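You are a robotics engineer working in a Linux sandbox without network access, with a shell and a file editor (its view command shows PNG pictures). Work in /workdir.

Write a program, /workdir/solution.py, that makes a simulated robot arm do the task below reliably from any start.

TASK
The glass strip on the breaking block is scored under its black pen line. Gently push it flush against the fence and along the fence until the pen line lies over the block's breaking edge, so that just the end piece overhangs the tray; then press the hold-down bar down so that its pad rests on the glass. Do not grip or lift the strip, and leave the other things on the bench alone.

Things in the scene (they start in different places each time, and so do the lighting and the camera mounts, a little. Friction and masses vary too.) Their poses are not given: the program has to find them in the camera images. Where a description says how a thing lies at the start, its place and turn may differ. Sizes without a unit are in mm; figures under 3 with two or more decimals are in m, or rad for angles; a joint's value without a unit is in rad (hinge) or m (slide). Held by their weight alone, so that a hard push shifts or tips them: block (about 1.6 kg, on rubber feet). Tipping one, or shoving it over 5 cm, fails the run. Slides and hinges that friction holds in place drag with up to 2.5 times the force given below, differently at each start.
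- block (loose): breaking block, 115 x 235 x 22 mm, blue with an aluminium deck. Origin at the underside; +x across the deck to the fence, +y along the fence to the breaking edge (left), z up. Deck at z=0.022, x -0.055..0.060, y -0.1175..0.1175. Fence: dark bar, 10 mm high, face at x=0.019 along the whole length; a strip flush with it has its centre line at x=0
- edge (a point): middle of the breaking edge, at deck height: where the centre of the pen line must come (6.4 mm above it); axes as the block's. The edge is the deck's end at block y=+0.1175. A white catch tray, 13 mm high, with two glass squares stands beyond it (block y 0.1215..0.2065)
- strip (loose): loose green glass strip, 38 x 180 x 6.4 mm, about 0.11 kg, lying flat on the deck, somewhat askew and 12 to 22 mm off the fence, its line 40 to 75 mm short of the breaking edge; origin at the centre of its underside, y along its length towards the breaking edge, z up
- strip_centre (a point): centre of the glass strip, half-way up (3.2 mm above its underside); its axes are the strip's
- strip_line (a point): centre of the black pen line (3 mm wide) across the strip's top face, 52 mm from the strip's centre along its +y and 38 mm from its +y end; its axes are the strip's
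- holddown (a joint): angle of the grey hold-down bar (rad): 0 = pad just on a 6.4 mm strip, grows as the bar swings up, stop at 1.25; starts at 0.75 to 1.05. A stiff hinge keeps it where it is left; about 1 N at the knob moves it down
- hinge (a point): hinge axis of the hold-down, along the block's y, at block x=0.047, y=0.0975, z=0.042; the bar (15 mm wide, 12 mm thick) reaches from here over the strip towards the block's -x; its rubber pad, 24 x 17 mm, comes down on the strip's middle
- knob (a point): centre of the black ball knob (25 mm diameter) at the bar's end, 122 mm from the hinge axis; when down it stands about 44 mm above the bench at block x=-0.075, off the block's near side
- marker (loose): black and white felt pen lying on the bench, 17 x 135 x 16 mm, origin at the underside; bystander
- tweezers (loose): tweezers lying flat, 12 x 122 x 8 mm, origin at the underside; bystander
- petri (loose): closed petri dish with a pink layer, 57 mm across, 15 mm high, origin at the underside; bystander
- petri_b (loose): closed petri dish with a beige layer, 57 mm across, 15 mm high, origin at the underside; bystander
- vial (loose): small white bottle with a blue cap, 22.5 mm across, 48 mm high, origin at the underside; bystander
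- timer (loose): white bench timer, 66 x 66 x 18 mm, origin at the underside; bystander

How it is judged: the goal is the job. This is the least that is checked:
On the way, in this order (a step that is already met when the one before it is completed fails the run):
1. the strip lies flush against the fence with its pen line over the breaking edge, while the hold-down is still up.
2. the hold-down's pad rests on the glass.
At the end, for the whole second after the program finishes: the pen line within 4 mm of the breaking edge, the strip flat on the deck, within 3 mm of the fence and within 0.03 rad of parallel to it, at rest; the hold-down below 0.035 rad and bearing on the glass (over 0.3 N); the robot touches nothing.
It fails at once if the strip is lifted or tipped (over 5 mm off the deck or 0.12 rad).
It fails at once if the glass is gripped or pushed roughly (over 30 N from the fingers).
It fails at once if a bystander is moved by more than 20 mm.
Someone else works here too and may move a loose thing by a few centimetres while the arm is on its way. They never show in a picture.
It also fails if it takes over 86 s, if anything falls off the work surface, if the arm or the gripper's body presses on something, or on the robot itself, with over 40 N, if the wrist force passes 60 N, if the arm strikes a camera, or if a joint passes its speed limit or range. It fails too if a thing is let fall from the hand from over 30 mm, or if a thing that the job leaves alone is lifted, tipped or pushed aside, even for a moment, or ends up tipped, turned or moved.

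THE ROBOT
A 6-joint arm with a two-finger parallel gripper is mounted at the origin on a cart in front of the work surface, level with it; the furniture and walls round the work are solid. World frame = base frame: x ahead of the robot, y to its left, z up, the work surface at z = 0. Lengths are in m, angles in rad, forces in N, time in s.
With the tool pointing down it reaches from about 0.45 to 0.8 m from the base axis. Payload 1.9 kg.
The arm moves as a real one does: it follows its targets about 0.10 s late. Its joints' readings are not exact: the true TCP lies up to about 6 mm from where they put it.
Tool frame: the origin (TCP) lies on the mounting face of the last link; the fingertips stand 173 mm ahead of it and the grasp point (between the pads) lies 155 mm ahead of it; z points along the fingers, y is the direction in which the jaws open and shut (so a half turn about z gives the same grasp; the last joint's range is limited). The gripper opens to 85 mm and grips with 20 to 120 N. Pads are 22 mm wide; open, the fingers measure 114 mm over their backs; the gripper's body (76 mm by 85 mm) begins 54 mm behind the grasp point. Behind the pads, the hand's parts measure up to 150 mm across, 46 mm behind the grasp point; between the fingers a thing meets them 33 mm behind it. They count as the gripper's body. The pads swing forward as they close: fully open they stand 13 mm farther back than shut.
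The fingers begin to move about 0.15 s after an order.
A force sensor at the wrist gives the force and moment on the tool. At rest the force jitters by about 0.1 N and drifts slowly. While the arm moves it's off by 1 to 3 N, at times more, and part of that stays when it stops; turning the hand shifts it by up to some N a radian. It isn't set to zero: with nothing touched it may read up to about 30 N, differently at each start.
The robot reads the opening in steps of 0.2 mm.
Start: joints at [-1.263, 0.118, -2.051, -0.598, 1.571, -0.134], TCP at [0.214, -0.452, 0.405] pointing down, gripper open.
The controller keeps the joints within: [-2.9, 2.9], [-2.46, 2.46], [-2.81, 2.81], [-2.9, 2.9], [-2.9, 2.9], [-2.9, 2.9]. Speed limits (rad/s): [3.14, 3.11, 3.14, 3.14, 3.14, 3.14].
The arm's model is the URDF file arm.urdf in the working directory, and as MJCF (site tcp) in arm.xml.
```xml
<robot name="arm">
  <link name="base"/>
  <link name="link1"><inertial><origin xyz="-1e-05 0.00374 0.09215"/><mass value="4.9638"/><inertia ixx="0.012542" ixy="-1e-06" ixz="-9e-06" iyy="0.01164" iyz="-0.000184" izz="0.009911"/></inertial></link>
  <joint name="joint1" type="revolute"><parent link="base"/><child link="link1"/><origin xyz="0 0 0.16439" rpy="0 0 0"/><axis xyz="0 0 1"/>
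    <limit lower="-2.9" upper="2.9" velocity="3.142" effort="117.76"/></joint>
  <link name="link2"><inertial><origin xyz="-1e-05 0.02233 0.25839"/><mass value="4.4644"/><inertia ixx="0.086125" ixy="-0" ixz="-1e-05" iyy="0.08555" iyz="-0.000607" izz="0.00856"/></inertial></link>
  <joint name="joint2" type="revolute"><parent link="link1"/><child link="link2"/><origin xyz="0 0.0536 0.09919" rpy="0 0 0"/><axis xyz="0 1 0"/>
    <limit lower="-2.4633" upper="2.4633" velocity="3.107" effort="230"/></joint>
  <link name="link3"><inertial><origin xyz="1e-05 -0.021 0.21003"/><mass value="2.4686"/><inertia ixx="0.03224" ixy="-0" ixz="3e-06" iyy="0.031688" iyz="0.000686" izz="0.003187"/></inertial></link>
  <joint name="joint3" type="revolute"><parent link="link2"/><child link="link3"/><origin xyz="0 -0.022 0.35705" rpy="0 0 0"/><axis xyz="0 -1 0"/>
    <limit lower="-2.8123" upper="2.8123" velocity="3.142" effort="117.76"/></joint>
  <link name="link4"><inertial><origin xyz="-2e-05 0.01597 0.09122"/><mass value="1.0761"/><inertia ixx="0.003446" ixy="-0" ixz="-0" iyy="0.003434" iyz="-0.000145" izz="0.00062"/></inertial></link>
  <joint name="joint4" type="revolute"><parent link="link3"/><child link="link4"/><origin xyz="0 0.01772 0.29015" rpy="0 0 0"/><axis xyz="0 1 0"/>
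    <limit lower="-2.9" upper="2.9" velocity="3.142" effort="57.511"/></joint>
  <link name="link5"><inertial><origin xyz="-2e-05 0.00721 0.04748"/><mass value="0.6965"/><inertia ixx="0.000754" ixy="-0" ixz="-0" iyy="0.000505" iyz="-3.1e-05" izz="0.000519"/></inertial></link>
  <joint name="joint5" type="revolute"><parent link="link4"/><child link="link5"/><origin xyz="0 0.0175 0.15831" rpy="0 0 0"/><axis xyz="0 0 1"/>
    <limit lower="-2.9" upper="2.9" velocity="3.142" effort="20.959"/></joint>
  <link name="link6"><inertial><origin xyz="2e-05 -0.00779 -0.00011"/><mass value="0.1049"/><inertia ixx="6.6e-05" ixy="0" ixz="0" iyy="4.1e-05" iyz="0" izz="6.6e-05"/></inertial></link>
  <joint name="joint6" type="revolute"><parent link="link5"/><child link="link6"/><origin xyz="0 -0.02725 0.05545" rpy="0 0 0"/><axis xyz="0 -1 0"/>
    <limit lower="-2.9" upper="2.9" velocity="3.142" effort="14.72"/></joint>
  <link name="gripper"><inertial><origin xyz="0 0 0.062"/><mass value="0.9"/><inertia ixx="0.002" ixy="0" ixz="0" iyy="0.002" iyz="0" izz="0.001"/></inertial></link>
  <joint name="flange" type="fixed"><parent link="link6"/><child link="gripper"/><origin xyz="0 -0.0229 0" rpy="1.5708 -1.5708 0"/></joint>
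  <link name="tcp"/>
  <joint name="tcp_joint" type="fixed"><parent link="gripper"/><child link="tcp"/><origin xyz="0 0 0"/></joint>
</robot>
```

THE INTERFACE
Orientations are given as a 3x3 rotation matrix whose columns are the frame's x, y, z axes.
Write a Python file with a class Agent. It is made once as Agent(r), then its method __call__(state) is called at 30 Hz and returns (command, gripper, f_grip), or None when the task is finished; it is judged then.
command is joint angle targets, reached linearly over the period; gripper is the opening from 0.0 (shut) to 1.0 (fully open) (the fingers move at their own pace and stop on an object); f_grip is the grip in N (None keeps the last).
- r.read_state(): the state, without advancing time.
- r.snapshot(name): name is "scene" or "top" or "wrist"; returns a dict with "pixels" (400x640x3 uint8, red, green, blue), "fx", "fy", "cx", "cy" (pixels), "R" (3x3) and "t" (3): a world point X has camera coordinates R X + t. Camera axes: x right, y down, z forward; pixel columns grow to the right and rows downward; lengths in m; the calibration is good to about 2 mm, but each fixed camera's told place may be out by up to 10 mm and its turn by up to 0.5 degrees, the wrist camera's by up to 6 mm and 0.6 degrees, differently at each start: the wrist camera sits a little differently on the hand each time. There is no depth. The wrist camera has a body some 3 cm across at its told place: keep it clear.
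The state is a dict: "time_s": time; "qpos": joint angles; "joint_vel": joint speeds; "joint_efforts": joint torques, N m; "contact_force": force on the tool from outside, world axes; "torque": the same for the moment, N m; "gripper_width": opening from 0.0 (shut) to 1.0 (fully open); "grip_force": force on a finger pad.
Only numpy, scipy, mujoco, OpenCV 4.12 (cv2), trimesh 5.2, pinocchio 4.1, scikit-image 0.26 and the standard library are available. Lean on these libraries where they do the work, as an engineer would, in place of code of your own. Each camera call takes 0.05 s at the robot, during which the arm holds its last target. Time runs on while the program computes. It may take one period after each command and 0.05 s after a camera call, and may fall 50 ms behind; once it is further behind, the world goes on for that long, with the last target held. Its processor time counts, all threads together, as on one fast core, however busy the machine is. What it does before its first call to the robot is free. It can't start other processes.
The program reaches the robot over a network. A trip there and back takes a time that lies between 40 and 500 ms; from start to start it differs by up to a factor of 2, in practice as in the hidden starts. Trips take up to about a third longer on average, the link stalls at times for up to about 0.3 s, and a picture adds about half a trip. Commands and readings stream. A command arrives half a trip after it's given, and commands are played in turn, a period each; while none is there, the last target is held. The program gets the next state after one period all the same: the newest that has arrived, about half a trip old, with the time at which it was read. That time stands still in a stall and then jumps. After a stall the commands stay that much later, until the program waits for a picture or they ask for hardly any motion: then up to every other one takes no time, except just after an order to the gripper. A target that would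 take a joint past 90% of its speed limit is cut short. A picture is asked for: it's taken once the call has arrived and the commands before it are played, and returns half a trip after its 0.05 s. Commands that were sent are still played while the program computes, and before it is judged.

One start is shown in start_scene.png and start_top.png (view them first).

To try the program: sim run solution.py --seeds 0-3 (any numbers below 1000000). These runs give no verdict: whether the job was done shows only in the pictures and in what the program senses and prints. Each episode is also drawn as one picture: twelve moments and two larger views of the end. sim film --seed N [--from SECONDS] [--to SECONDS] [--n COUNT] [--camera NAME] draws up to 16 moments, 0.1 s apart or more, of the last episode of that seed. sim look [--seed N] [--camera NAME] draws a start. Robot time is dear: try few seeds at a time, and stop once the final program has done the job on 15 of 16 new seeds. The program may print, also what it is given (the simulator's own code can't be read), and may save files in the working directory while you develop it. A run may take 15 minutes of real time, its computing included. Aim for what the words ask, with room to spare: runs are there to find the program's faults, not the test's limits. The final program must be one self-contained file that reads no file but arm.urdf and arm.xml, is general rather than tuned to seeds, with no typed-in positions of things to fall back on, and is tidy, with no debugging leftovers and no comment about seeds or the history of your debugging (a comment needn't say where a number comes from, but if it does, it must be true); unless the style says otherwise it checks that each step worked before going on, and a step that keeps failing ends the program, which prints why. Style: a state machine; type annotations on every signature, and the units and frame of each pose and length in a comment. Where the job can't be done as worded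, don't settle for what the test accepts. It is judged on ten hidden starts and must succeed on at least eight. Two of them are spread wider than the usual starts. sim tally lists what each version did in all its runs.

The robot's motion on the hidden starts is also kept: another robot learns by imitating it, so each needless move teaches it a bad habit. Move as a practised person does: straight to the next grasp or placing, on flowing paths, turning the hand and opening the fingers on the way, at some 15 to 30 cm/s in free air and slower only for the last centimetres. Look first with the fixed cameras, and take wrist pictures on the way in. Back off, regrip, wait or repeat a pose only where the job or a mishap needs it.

View /workdir/start_scene.png

View /workdir/start_top.png

```bash
cd /workdir; ls -la; cat arm.xml; sim --help; nproc; python -V
```

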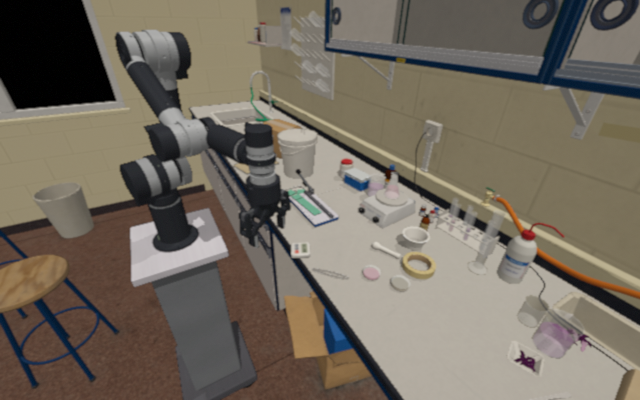

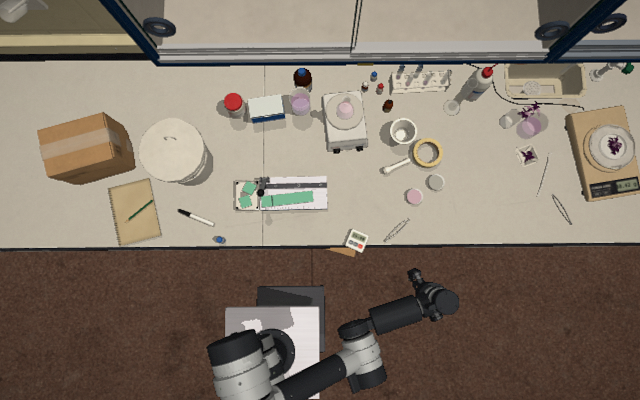

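```text
total 696
drwxr-xr-x  3 agent agent   4096 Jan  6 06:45 .
drwxr-xr-x 23 root  root    4096 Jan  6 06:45 ..
-rw-r--r--  1 agent agent   3033 Jan  1  1970 arm.urdf
-rw-r--r--  1 agent agent   2070 Jan  1  1970 arm.xml
drwxr-xr-x  2 agent agent   4096 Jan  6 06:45 pics
-rw-r--r--  1 agent agent 319648 Jan  1  1970 start_scene.png
-rw-r--r--  1 agent agent 366780 Jan  1  1970 start_top.png
<mujoco model="arm">
  <compiler angle="radian" eulerseq="XYZ"/>
  <worldbody>
    <body name="link1" pos="0 0 0.16439" euler="0 0 0">
      <joint name="joint1" axis="0 0 1" range="-2.9 2.9" armature="2.7"/>
      <inertial pos="-1e-05 0.00374 0.09215" mass="4.9638" fullinertia="0.012542 0.01164 0.009911 -1e-06 -9e-06 -0.000184"/>
      <body name="link2" pos="0 0.0536 0.09919" euler="0 0 0">
        <joint name="joint2" axis="0 1 0" range="-2.4633 2.4633" armature="7.08"/>
        <inertial pos="-1e-05 0.02233 0.25839" mass="4.4644" fullinertia="0.086125 0.08555 0.00856 -0 -1e-05 -0.000607"/>
        <body name="link3" pos="0 -0.022 0.35705" euler="0 0 0">
          <joint name="joint3" axis="0 -1 0" range="-2.8123 2.8123" armature="2.45"/>
          <inertial pos="1e-05 -0.021 0.21003" mass="2.4686" fullinertia="0.03224 0.031688 0.003187 -0 3e-06 0.000686"/>
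          <body name="link4" pos="0 0.01772 0.29015" euler="0 0 0">
            <joint name="joint4" axis="0 1 0" range="-2.9 2.9" armature="0.511"/>
            <inertial pos="-2e-05 0.01597 0.09122" mass="1.0761" fullinertia="0.003446 0.003434 0.00062 -0 -0 -0.000145"/>
            <body name="link5" pos="0 0.0175 0.15831" euler="0 0 0">
              <joint name="joint5" axis="0 0 1" range="-2.9 2.9" armature="0.273"/>
              <inertial pos="-2e-05 0.00721 0.04748" mass="0.6965" fullinertia="0.000754 0.000505 0.000519 -0 -0 -3.1e-05"/>
              <body name="link6" pos="0 -0.02725 0.05545" euler="0 0 0">
                <joint name="joint6" axis="0 -1 0" range="-2.9 2.9" armature="0.228"/>
                <inertial pos="2e-05 -0.00779 -0.00011" mass="0.1049" fullinertia="6.6e-05 4.1e-05 6.6e-05 0 0 0"/>
                <body name="gripper" pos="0 -0.0229 0" euler="1.5708 -1.5708 0">
                  <inertial pos="0 0 0.062" mass="0.9" diaginertia="0.002 0.002 0.001"/>
                  <site name="tcp" pos="0 0 0"/>
                </body>
              </body>
            </body>
          </body>
        </body>
      </body>
    </body>
  </worldbody>
</mujoco>usage: sim [-h] {run,look,film,tally} ...

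positional arguments:
  {run,look,film,tally}

options:
  -h, --help            show this help message and exit
4
Python 3.13.15
```

```bash
cd /workdir; sim run --help; sim look --help; sim film --help; sim tally; ls pics; sim look --seed 1 --camera wrist; sim look --seed 1 --camera top; python -c "
import cv2
a=cv2.imread('start_top.png')[150:240,210:350]
cv2.imwrite('/tmp/a.png',cv2.resize(a,None,fx=8,fy=8,interpolation=cv2.INTER_CUBIC))
a=cv2.imread('start_scene.png')[150:260,230:370]
cv2.imwrite('/tmp/b.png',cv2.resize(a,None,fx=8,fy=8,interpolation=cv2.INTER_CUBIC))"
```

View /tmp/a.png

View /tmp/b.png

```text
usage: sim run [-h] [--seeds SEEDS] [--film] program

positional arguments:
  program

options:
  -h, --help     show this help message and exit
  --seeds SEEDS
  --film
usage: sim look [-h] [--seed SEED] [--camera CAMERA]

options:
  -h, --help       show this help message and exit
  --seed SEED
  --camera CAMERA
usage: sim film [-h] [--seed SEED] [--from START] [--to STOP] [--n N]
                [--camera CAMERA]

options:
  -h, --help       show this help message and exit
  --seed SEED
  --from START
  --to STOP
  --n N
  --camera CAMERA
no runs yet
picture: /workdir/pics/look_1.png
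picture: /workdir/pics/look_2.png
```

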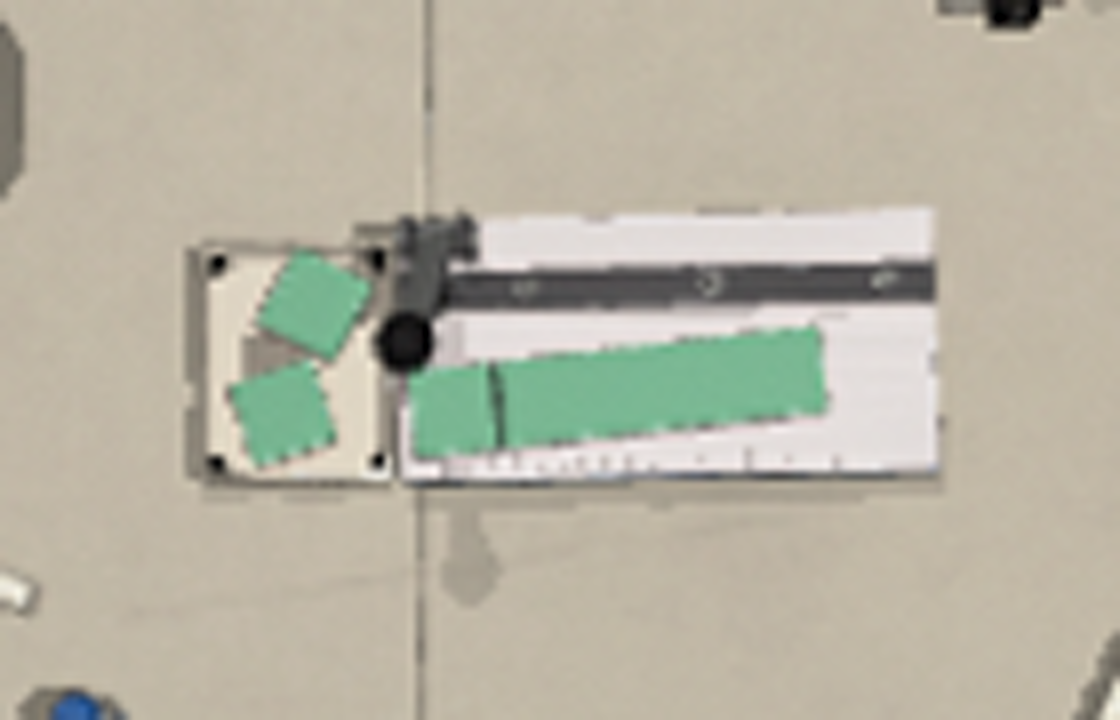

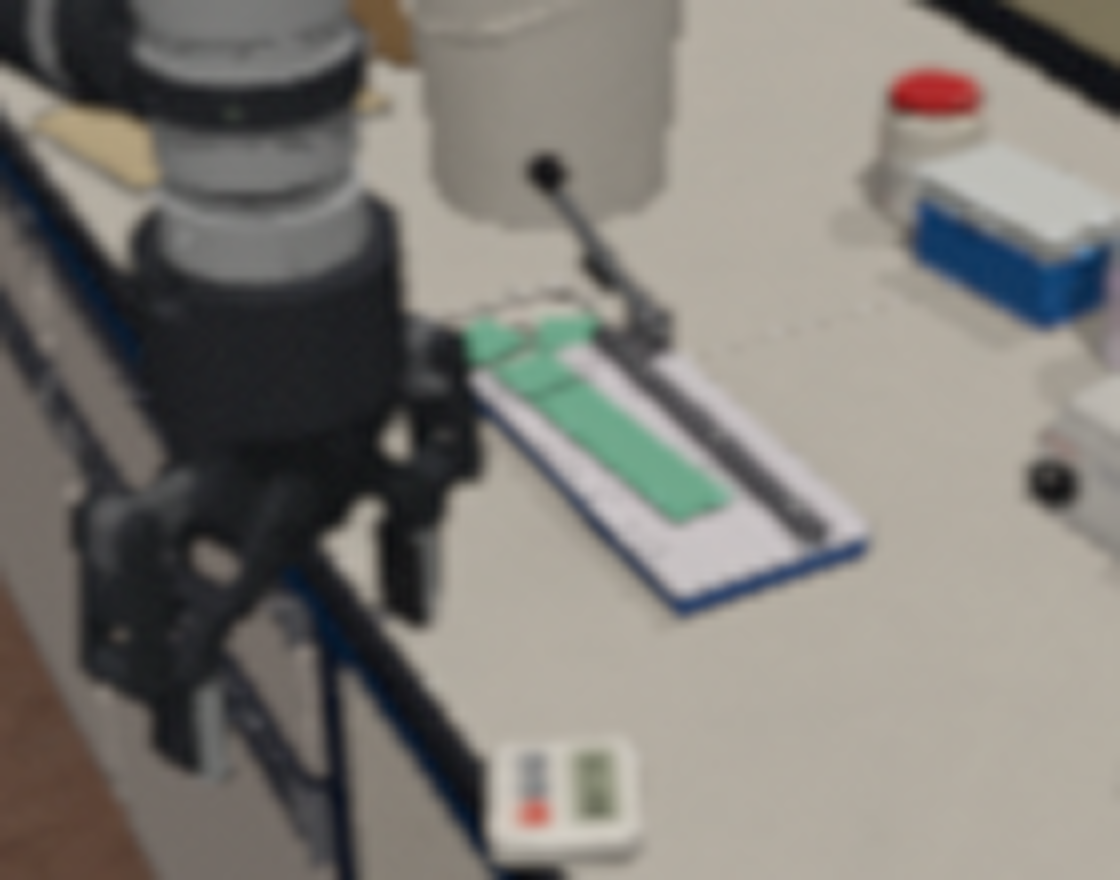

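```bash
cd /workdir; for s in 2 3 4 5 6 7 8 9; do sim look --seed $s --camera top; done; sim look --seed 2; ls pics; python -c "
import cv2,glob
for f in sorted(glob.glob('pics/*')): print(f,cv2.imread(f).shape)"
```

View /workdir/pics/look_1.png

```text
picture: /workdir/pics/look_3.png
picture: /workdir/pics/look_4.png
picture: /workdir/pics/look_5.png
picture: /workdir/pics/look_6.png
picture: /workdir/pics/look_7.png
picture: /workdir/pics/look_8.png
picture: /workdir/pics/look_9.png
picture: /workdir/pics/look_10.png
picture: /workdir/pics/look_11.png
look_1.png
look_10.png
look_11.png
look_2.png
look_3.png
look_4.png
look_5.png
look_6.png
look_7.png
look_8.png
look_9.png
pics/look_1.png (400, 640, 3)
pics/look_10.png (400, 640, 3)
pics/look_11.png (400, 640, 3)
pics/look_2.png (400, 640, 3)
pics/look_3.png (400, 640, 3)
pics/look_4.png (400, 640, 3)
pics/look_5.png (400, 640, 3)
pics/look_6.png (400, 640, 3)
pics/look_7.png (400, 640, 3)
pics/look_8.png (400, 640, 3)
pics/look_9.png (400, 640, 3)
```

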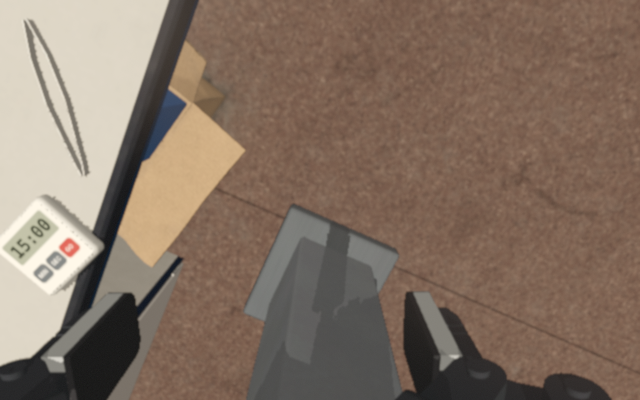

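```bash
cd /workdir; python -c "
import cv2,numpy as np
ims=[cv2.imread(f'pics/look_{i}.png') for i in range(2,11)]
ims=[cv2.resize(a[70:290,140:460],None,fx=2,fy=2,interpolation=cv2.INTER_CUBIC) for a in ims]
cv2.imwrite('/tmp/a.png',np.vstack([np.hstack(ims[i:i+3]) for i in (0,3,6)]))"
```

View /tmp/a.png

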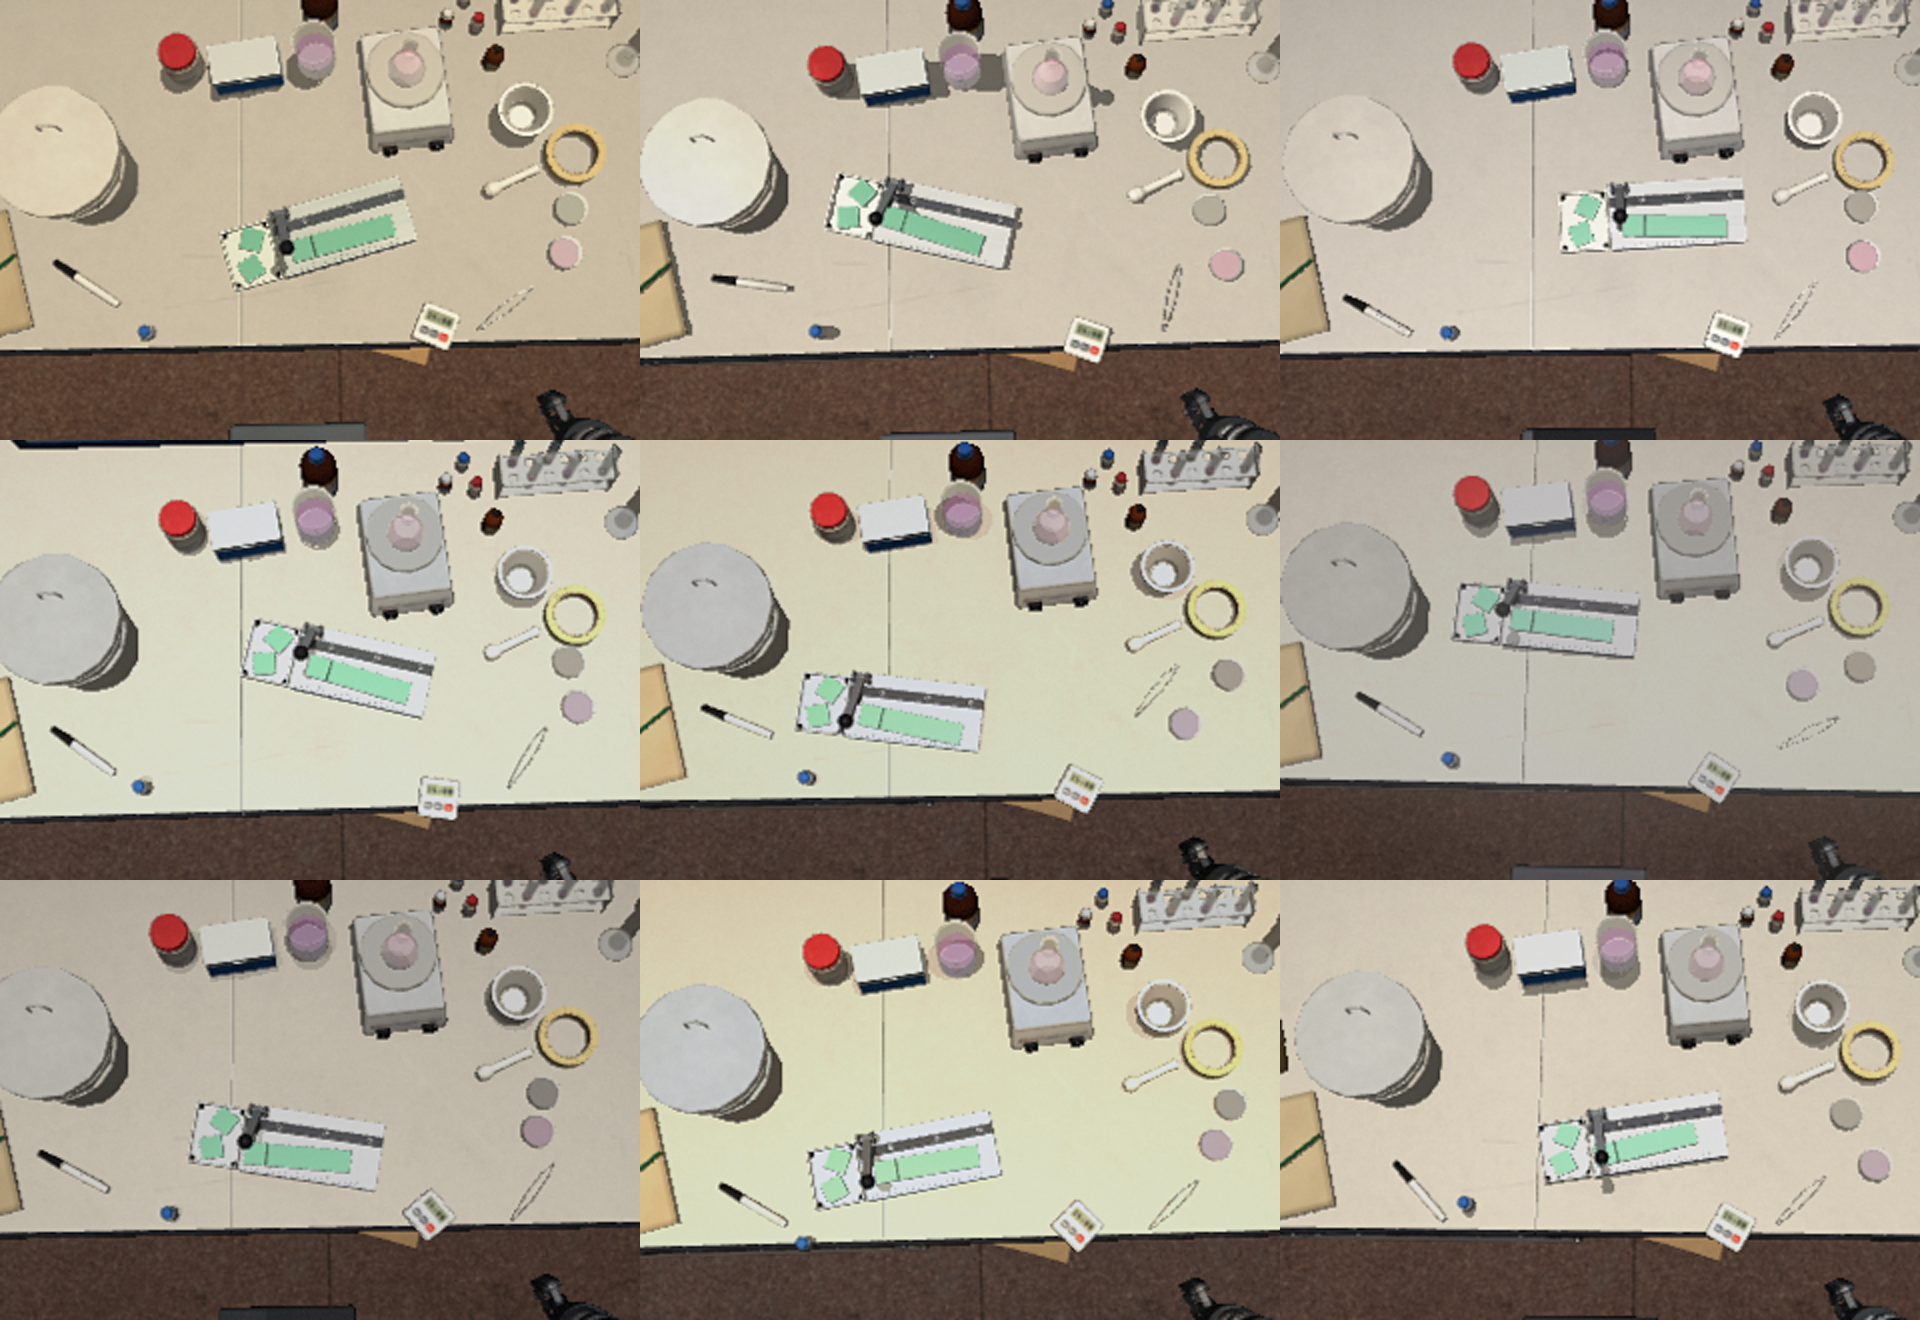

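```bash
mkdir -p /workdir/dev/data; cd /workdir; cat > dev/explore.py <<'E'
import numpy as np, mujoco, cv2, pickle, time
from scipy.spatial.transform import Rotation as Rot
m=mujoco.MjModel.from_xml_path('arm.xml'); d=mujoco.MjData(m)
def fk(q):
    d.qpos[:]=q; mujoco.mj_kinematics(m,d); mujoco.mj_comPos(m,d)
    return d.site_xpos[0].copy(), d.site_xmat[0].reshape(3,3).copy()
def ik(p,R,q):
    q=q.copy(); J=np.zeros((6,6))
    for _ in range(30):
        pp,RR=fk(q); e=np.r_[p-pp,Rot.from_matrix(R@RR.T).as_rotvec()]
        if np.abs(e).max()<1e-6: break
        mujoco.mj_jacSite(m,d,J[:3],J[3:],0); q+=np.linalg.solve(J.T@J+1e-6*np.eye(6),J.T@e)
    return q
def down(y): return Rot.from_euler('z',y).as_matrix()@np.diag([1,-1,-1.])
class Agent:
    def __init__(s,r): s.r=r; s.g=s.run(); s.log=[]; s.pics=[]; s.grip=1.0
    def __call__(s,st):
        s.st=st
        try: q=next(s.g)
        except StopIteration:
            pickle.dump((s.pics,s.log),open('dev/data/explore_%d.pkl'%int(time.time()),'wb')); return None
        s.log.append((st,q)); return q,s.grip,20
    def snap(s,n):
        t=s.r.read_state()['time_s']; a=s.r.snapshot(n); st=s.r.read_state(); s.pics.append((n,a,st,s.q.copy())); print(n,t,st['time_s']); return a
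    def move(s,p,yaw,T):
        p0,y0=s.p,s.yaw; n=int(T*30)
        for i in range(1,n+1):
            u=i/n; u=u**3*(10-15*u+6*u*u); s.p=p0+(p-p0)*u; s.yaw=y0+(yaw-y0)*u; R=down(s.yaw)
            s.q=ik(s.p-R[:,2]*.173,R,s.q); yield s.q
        for i in range(10): yield s.q
    def run(s):
        s.q=np.array(s.st['qpos']); p,R=fk(s.q); s.p=p+R[:,2]*.173; s.yaw=np.arctan2(R[1,0],R[0,0]); print(p,R,s.yaw)
        a=s.snap('top'); s.snap('scene'); w=s.snap('wrist')
        print('cam in tool',R.T@(-w['R'].T@w['t']-p),R.T@w['R'].T,w['fx'],w['fy'],w['cx'],w['cy'])
        im=a['pixels'].astype(int); g=((im[...,1]-im[...,0]>20)&(im[...,1]-im[...,2]>10)).astype(np.uint8)
        n,l,stt,c=cv2.connectedComponentsWithStats(g); k=1+np.argmax(stt[1:,4]); v,u=np.nonzero(l==k)
        ray=np.c_[(u-a['cx'])/a['fx'],(v-a['cy'])/a['fy'],np.ones(len(u))]@a['R']; o=-a['R'].T@a['t']; P=o+ray*((.028-o[2])/ray[:,2:])
        c=P.mean(0); e=np.linalg.svd(P-c,full_matrices=False)[2][0]; e*=np.sign(e[1]); yb=np.arctan2(e[1],e[0])-np.pi/2; print(c,yb,o,a['fx'])
        y0=s.yaw+yb-(s.yaw-np.round(s.yaw/(np.pi/2))*np.pi/2); print(y0)
        yield from s.move(np.r_[c[:2],.2],y0,3); s.snap('wrist'); s.snap('top'); s.snap('scene')
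        yield from s.move(np.r_[c[:2]-e[:2]*.05,.12],y0,1.5); s.snap('wrist')
        s.grip=0
        for i in range(40): yield s.q
        s.snap('wrist')
        yield from s.move(np.r_[c[:2],.2],y0,1.5); s.snap('wrist')
        yield from s.move(np.r_[c[:2],.2],y0+np.pi/2*(1 if s.q[5]>0 else -1),2); s.snap('wrist'); print(s.q)
        yield from s.move(np.r_[c[:2]-e[:2]*.03,.10],s.yaw,1.5); s.snap('wrist'); s.snap('top'); s.snap('scene')
E
sim run dev/explore.py --seeds 1; ls dev/data pics
```

```text
seed 1: ran (16.31 s)
  peaks (forces smoothed over 0.04 s; joint_speed as a share of its limit): {'wrist_N': 0.68, 'joint_speed': 0.46}
  printed:
    [ 0.2137889  -0.4519458   0.40418416] [[ 4.27559078e-01 -9.03987335e-01 -3.65069008e-04]
     [-9.03986589e-01 -4.27559199e-01  1.17366152e-03]
     [-1.21706376e-03 -1.71792149e-04 -9.99999245e-01]] -1.1290051020215097
    top 0.0 0.15
    scene 0.15 0.3333
    wrist 0.3333 0.5333
    cam in tool [0.06988997 0.01261702 0.03126903] [[-4.14489289e-04 -9.61242151e-01 -2.75705195e-01]
     [ 9.99999152e-01 -5.81176247e-05 -1.30075107e-03]
     [ 1.23431342e-03 -2.75705501e-01  9.61241361e-01]] 445.24293357076596 445.24293357076596 322.59191224018434 210.8099324934314
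    [ 0.52864706 -0.13087512  0.028     ] 0.2525518285280508 [ 0.31771496 -0.16789089  1.44969376] 422.6839433887459
    -1.3182444982668458
    wrist 3.8583 4.0667
    top 4.0667 4.2583
    scene 4.2583 4.45
    wrist 6.275 6.475
    wrist 7.8 8.0
    wrist 9.8333 10.0167
    wrist 12.3583 12.55
    [-0.36569048  0.28793348 -1.96435922 -0.6814985   1.57079333 -0.61824598]
    wrist 14.3833 14.575
    top 14.575 14.7667
    scene 14.7667 14.9583
seed 1 drawn, picture: /workdir/pics/film_1_1.png
1 run
dev/data:
explore_1799218311.pkl

pics:
film_1_1.png
look_1.png
look_10.png
look_11.png
look_2.png
look_3.png
look_4.png
look_5.png
look_6.png
look_7.png
look_8.png
look_9.png
```

```bash
cd /workdir; cat > dev/v1.py <<'E'
import pickle,glob,cv2,numpy as np,sys
sys.path.insert(0,'dev')
from explore import fk
pics,log=pickle.load(open(sorted(glob.glob('dev/data/explore*'))[0],'rb'))
np.set_printoptions(precision=4,suppress=True)
W=[]
for n,a,st,q in pics:
    if n=='wrist':
        p,R=fk(st['qpos']); print(R.T@(-a['R'].T@a['t']-p),(R.T@a['R'].T)[:,2],st['qpos']-q,st['contact_force'],st['gripper_width']); W.append(a['pixels'][...,::-1])
cv2.imwrite('/tmp/a.png',np.vstack([np.hstack(W[1:4]),np.hstack(W[4:7])]))
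cv2.imwrite('/tmp/b.png',cv2.resize(W[2],None,fx=2.5,fy=2.5,interpolation=cv2.INTER_CUBIC))
E
python dev/v1.py
```

View /tmp/a.png

View /workdir/pics/film_1_1.png

```text
[0.0699 0.0126 0.0313] [-0.2757 -0.0013  0.9612] [ 0. -0.  0.  0. -0. -0.] [ 0.8681 -6.3459 -3.1227] 1.0012295081967213
[0.0699 0.0126 0.0312] [-0.2757 -0.0014  0.9613] [-0.0003 -0.0001 -0.0001 -0.0001  0.      0.    ] [ 0.9203 -6.5686 -2.9282] 1.0012295081967213
[0.0699 0.0126 0.0313] [-0.2758 -0.0012  0.9612] [ 0.0001 -0.0004 -0.0001 -0.0001  0.     -0.    ] [ 0.6467 -6.5498 -2.8203] 1.0012295081967213
[0.0699 0.0126 0.0313] [-0.2757 -0.0013  0.9612] [ 0.0001  0.0002 -0.     -0.0001  0.      0.    ] [ 0.4651 -6.4473 -2.7296] 0.0
[0.0699 0.0126 0.0313] [-0.2757 -0.0013  0.9612] [-0.0001  0.0004 -0.0001  0.0001  0.      0.    ] [ 0.5684 -6.5756 -3.2012] 0.0
[0.0699 0.0126 0.0313] [-0.2757 -0.0013  0.9612] [-0.0001 -0.0002 -0.      0.0001  0.      0.0001] [ 2.0486 -2.6522 -2.9757] 0.0
[0.0699 0.0126 0.0313] [-0.2757 -0.0013  0.9612] [ 0.     -0.0005  0.0002  0.      0.     -0.    ] [ 1.9986 -2.3311 -2.7706] 0.0
```

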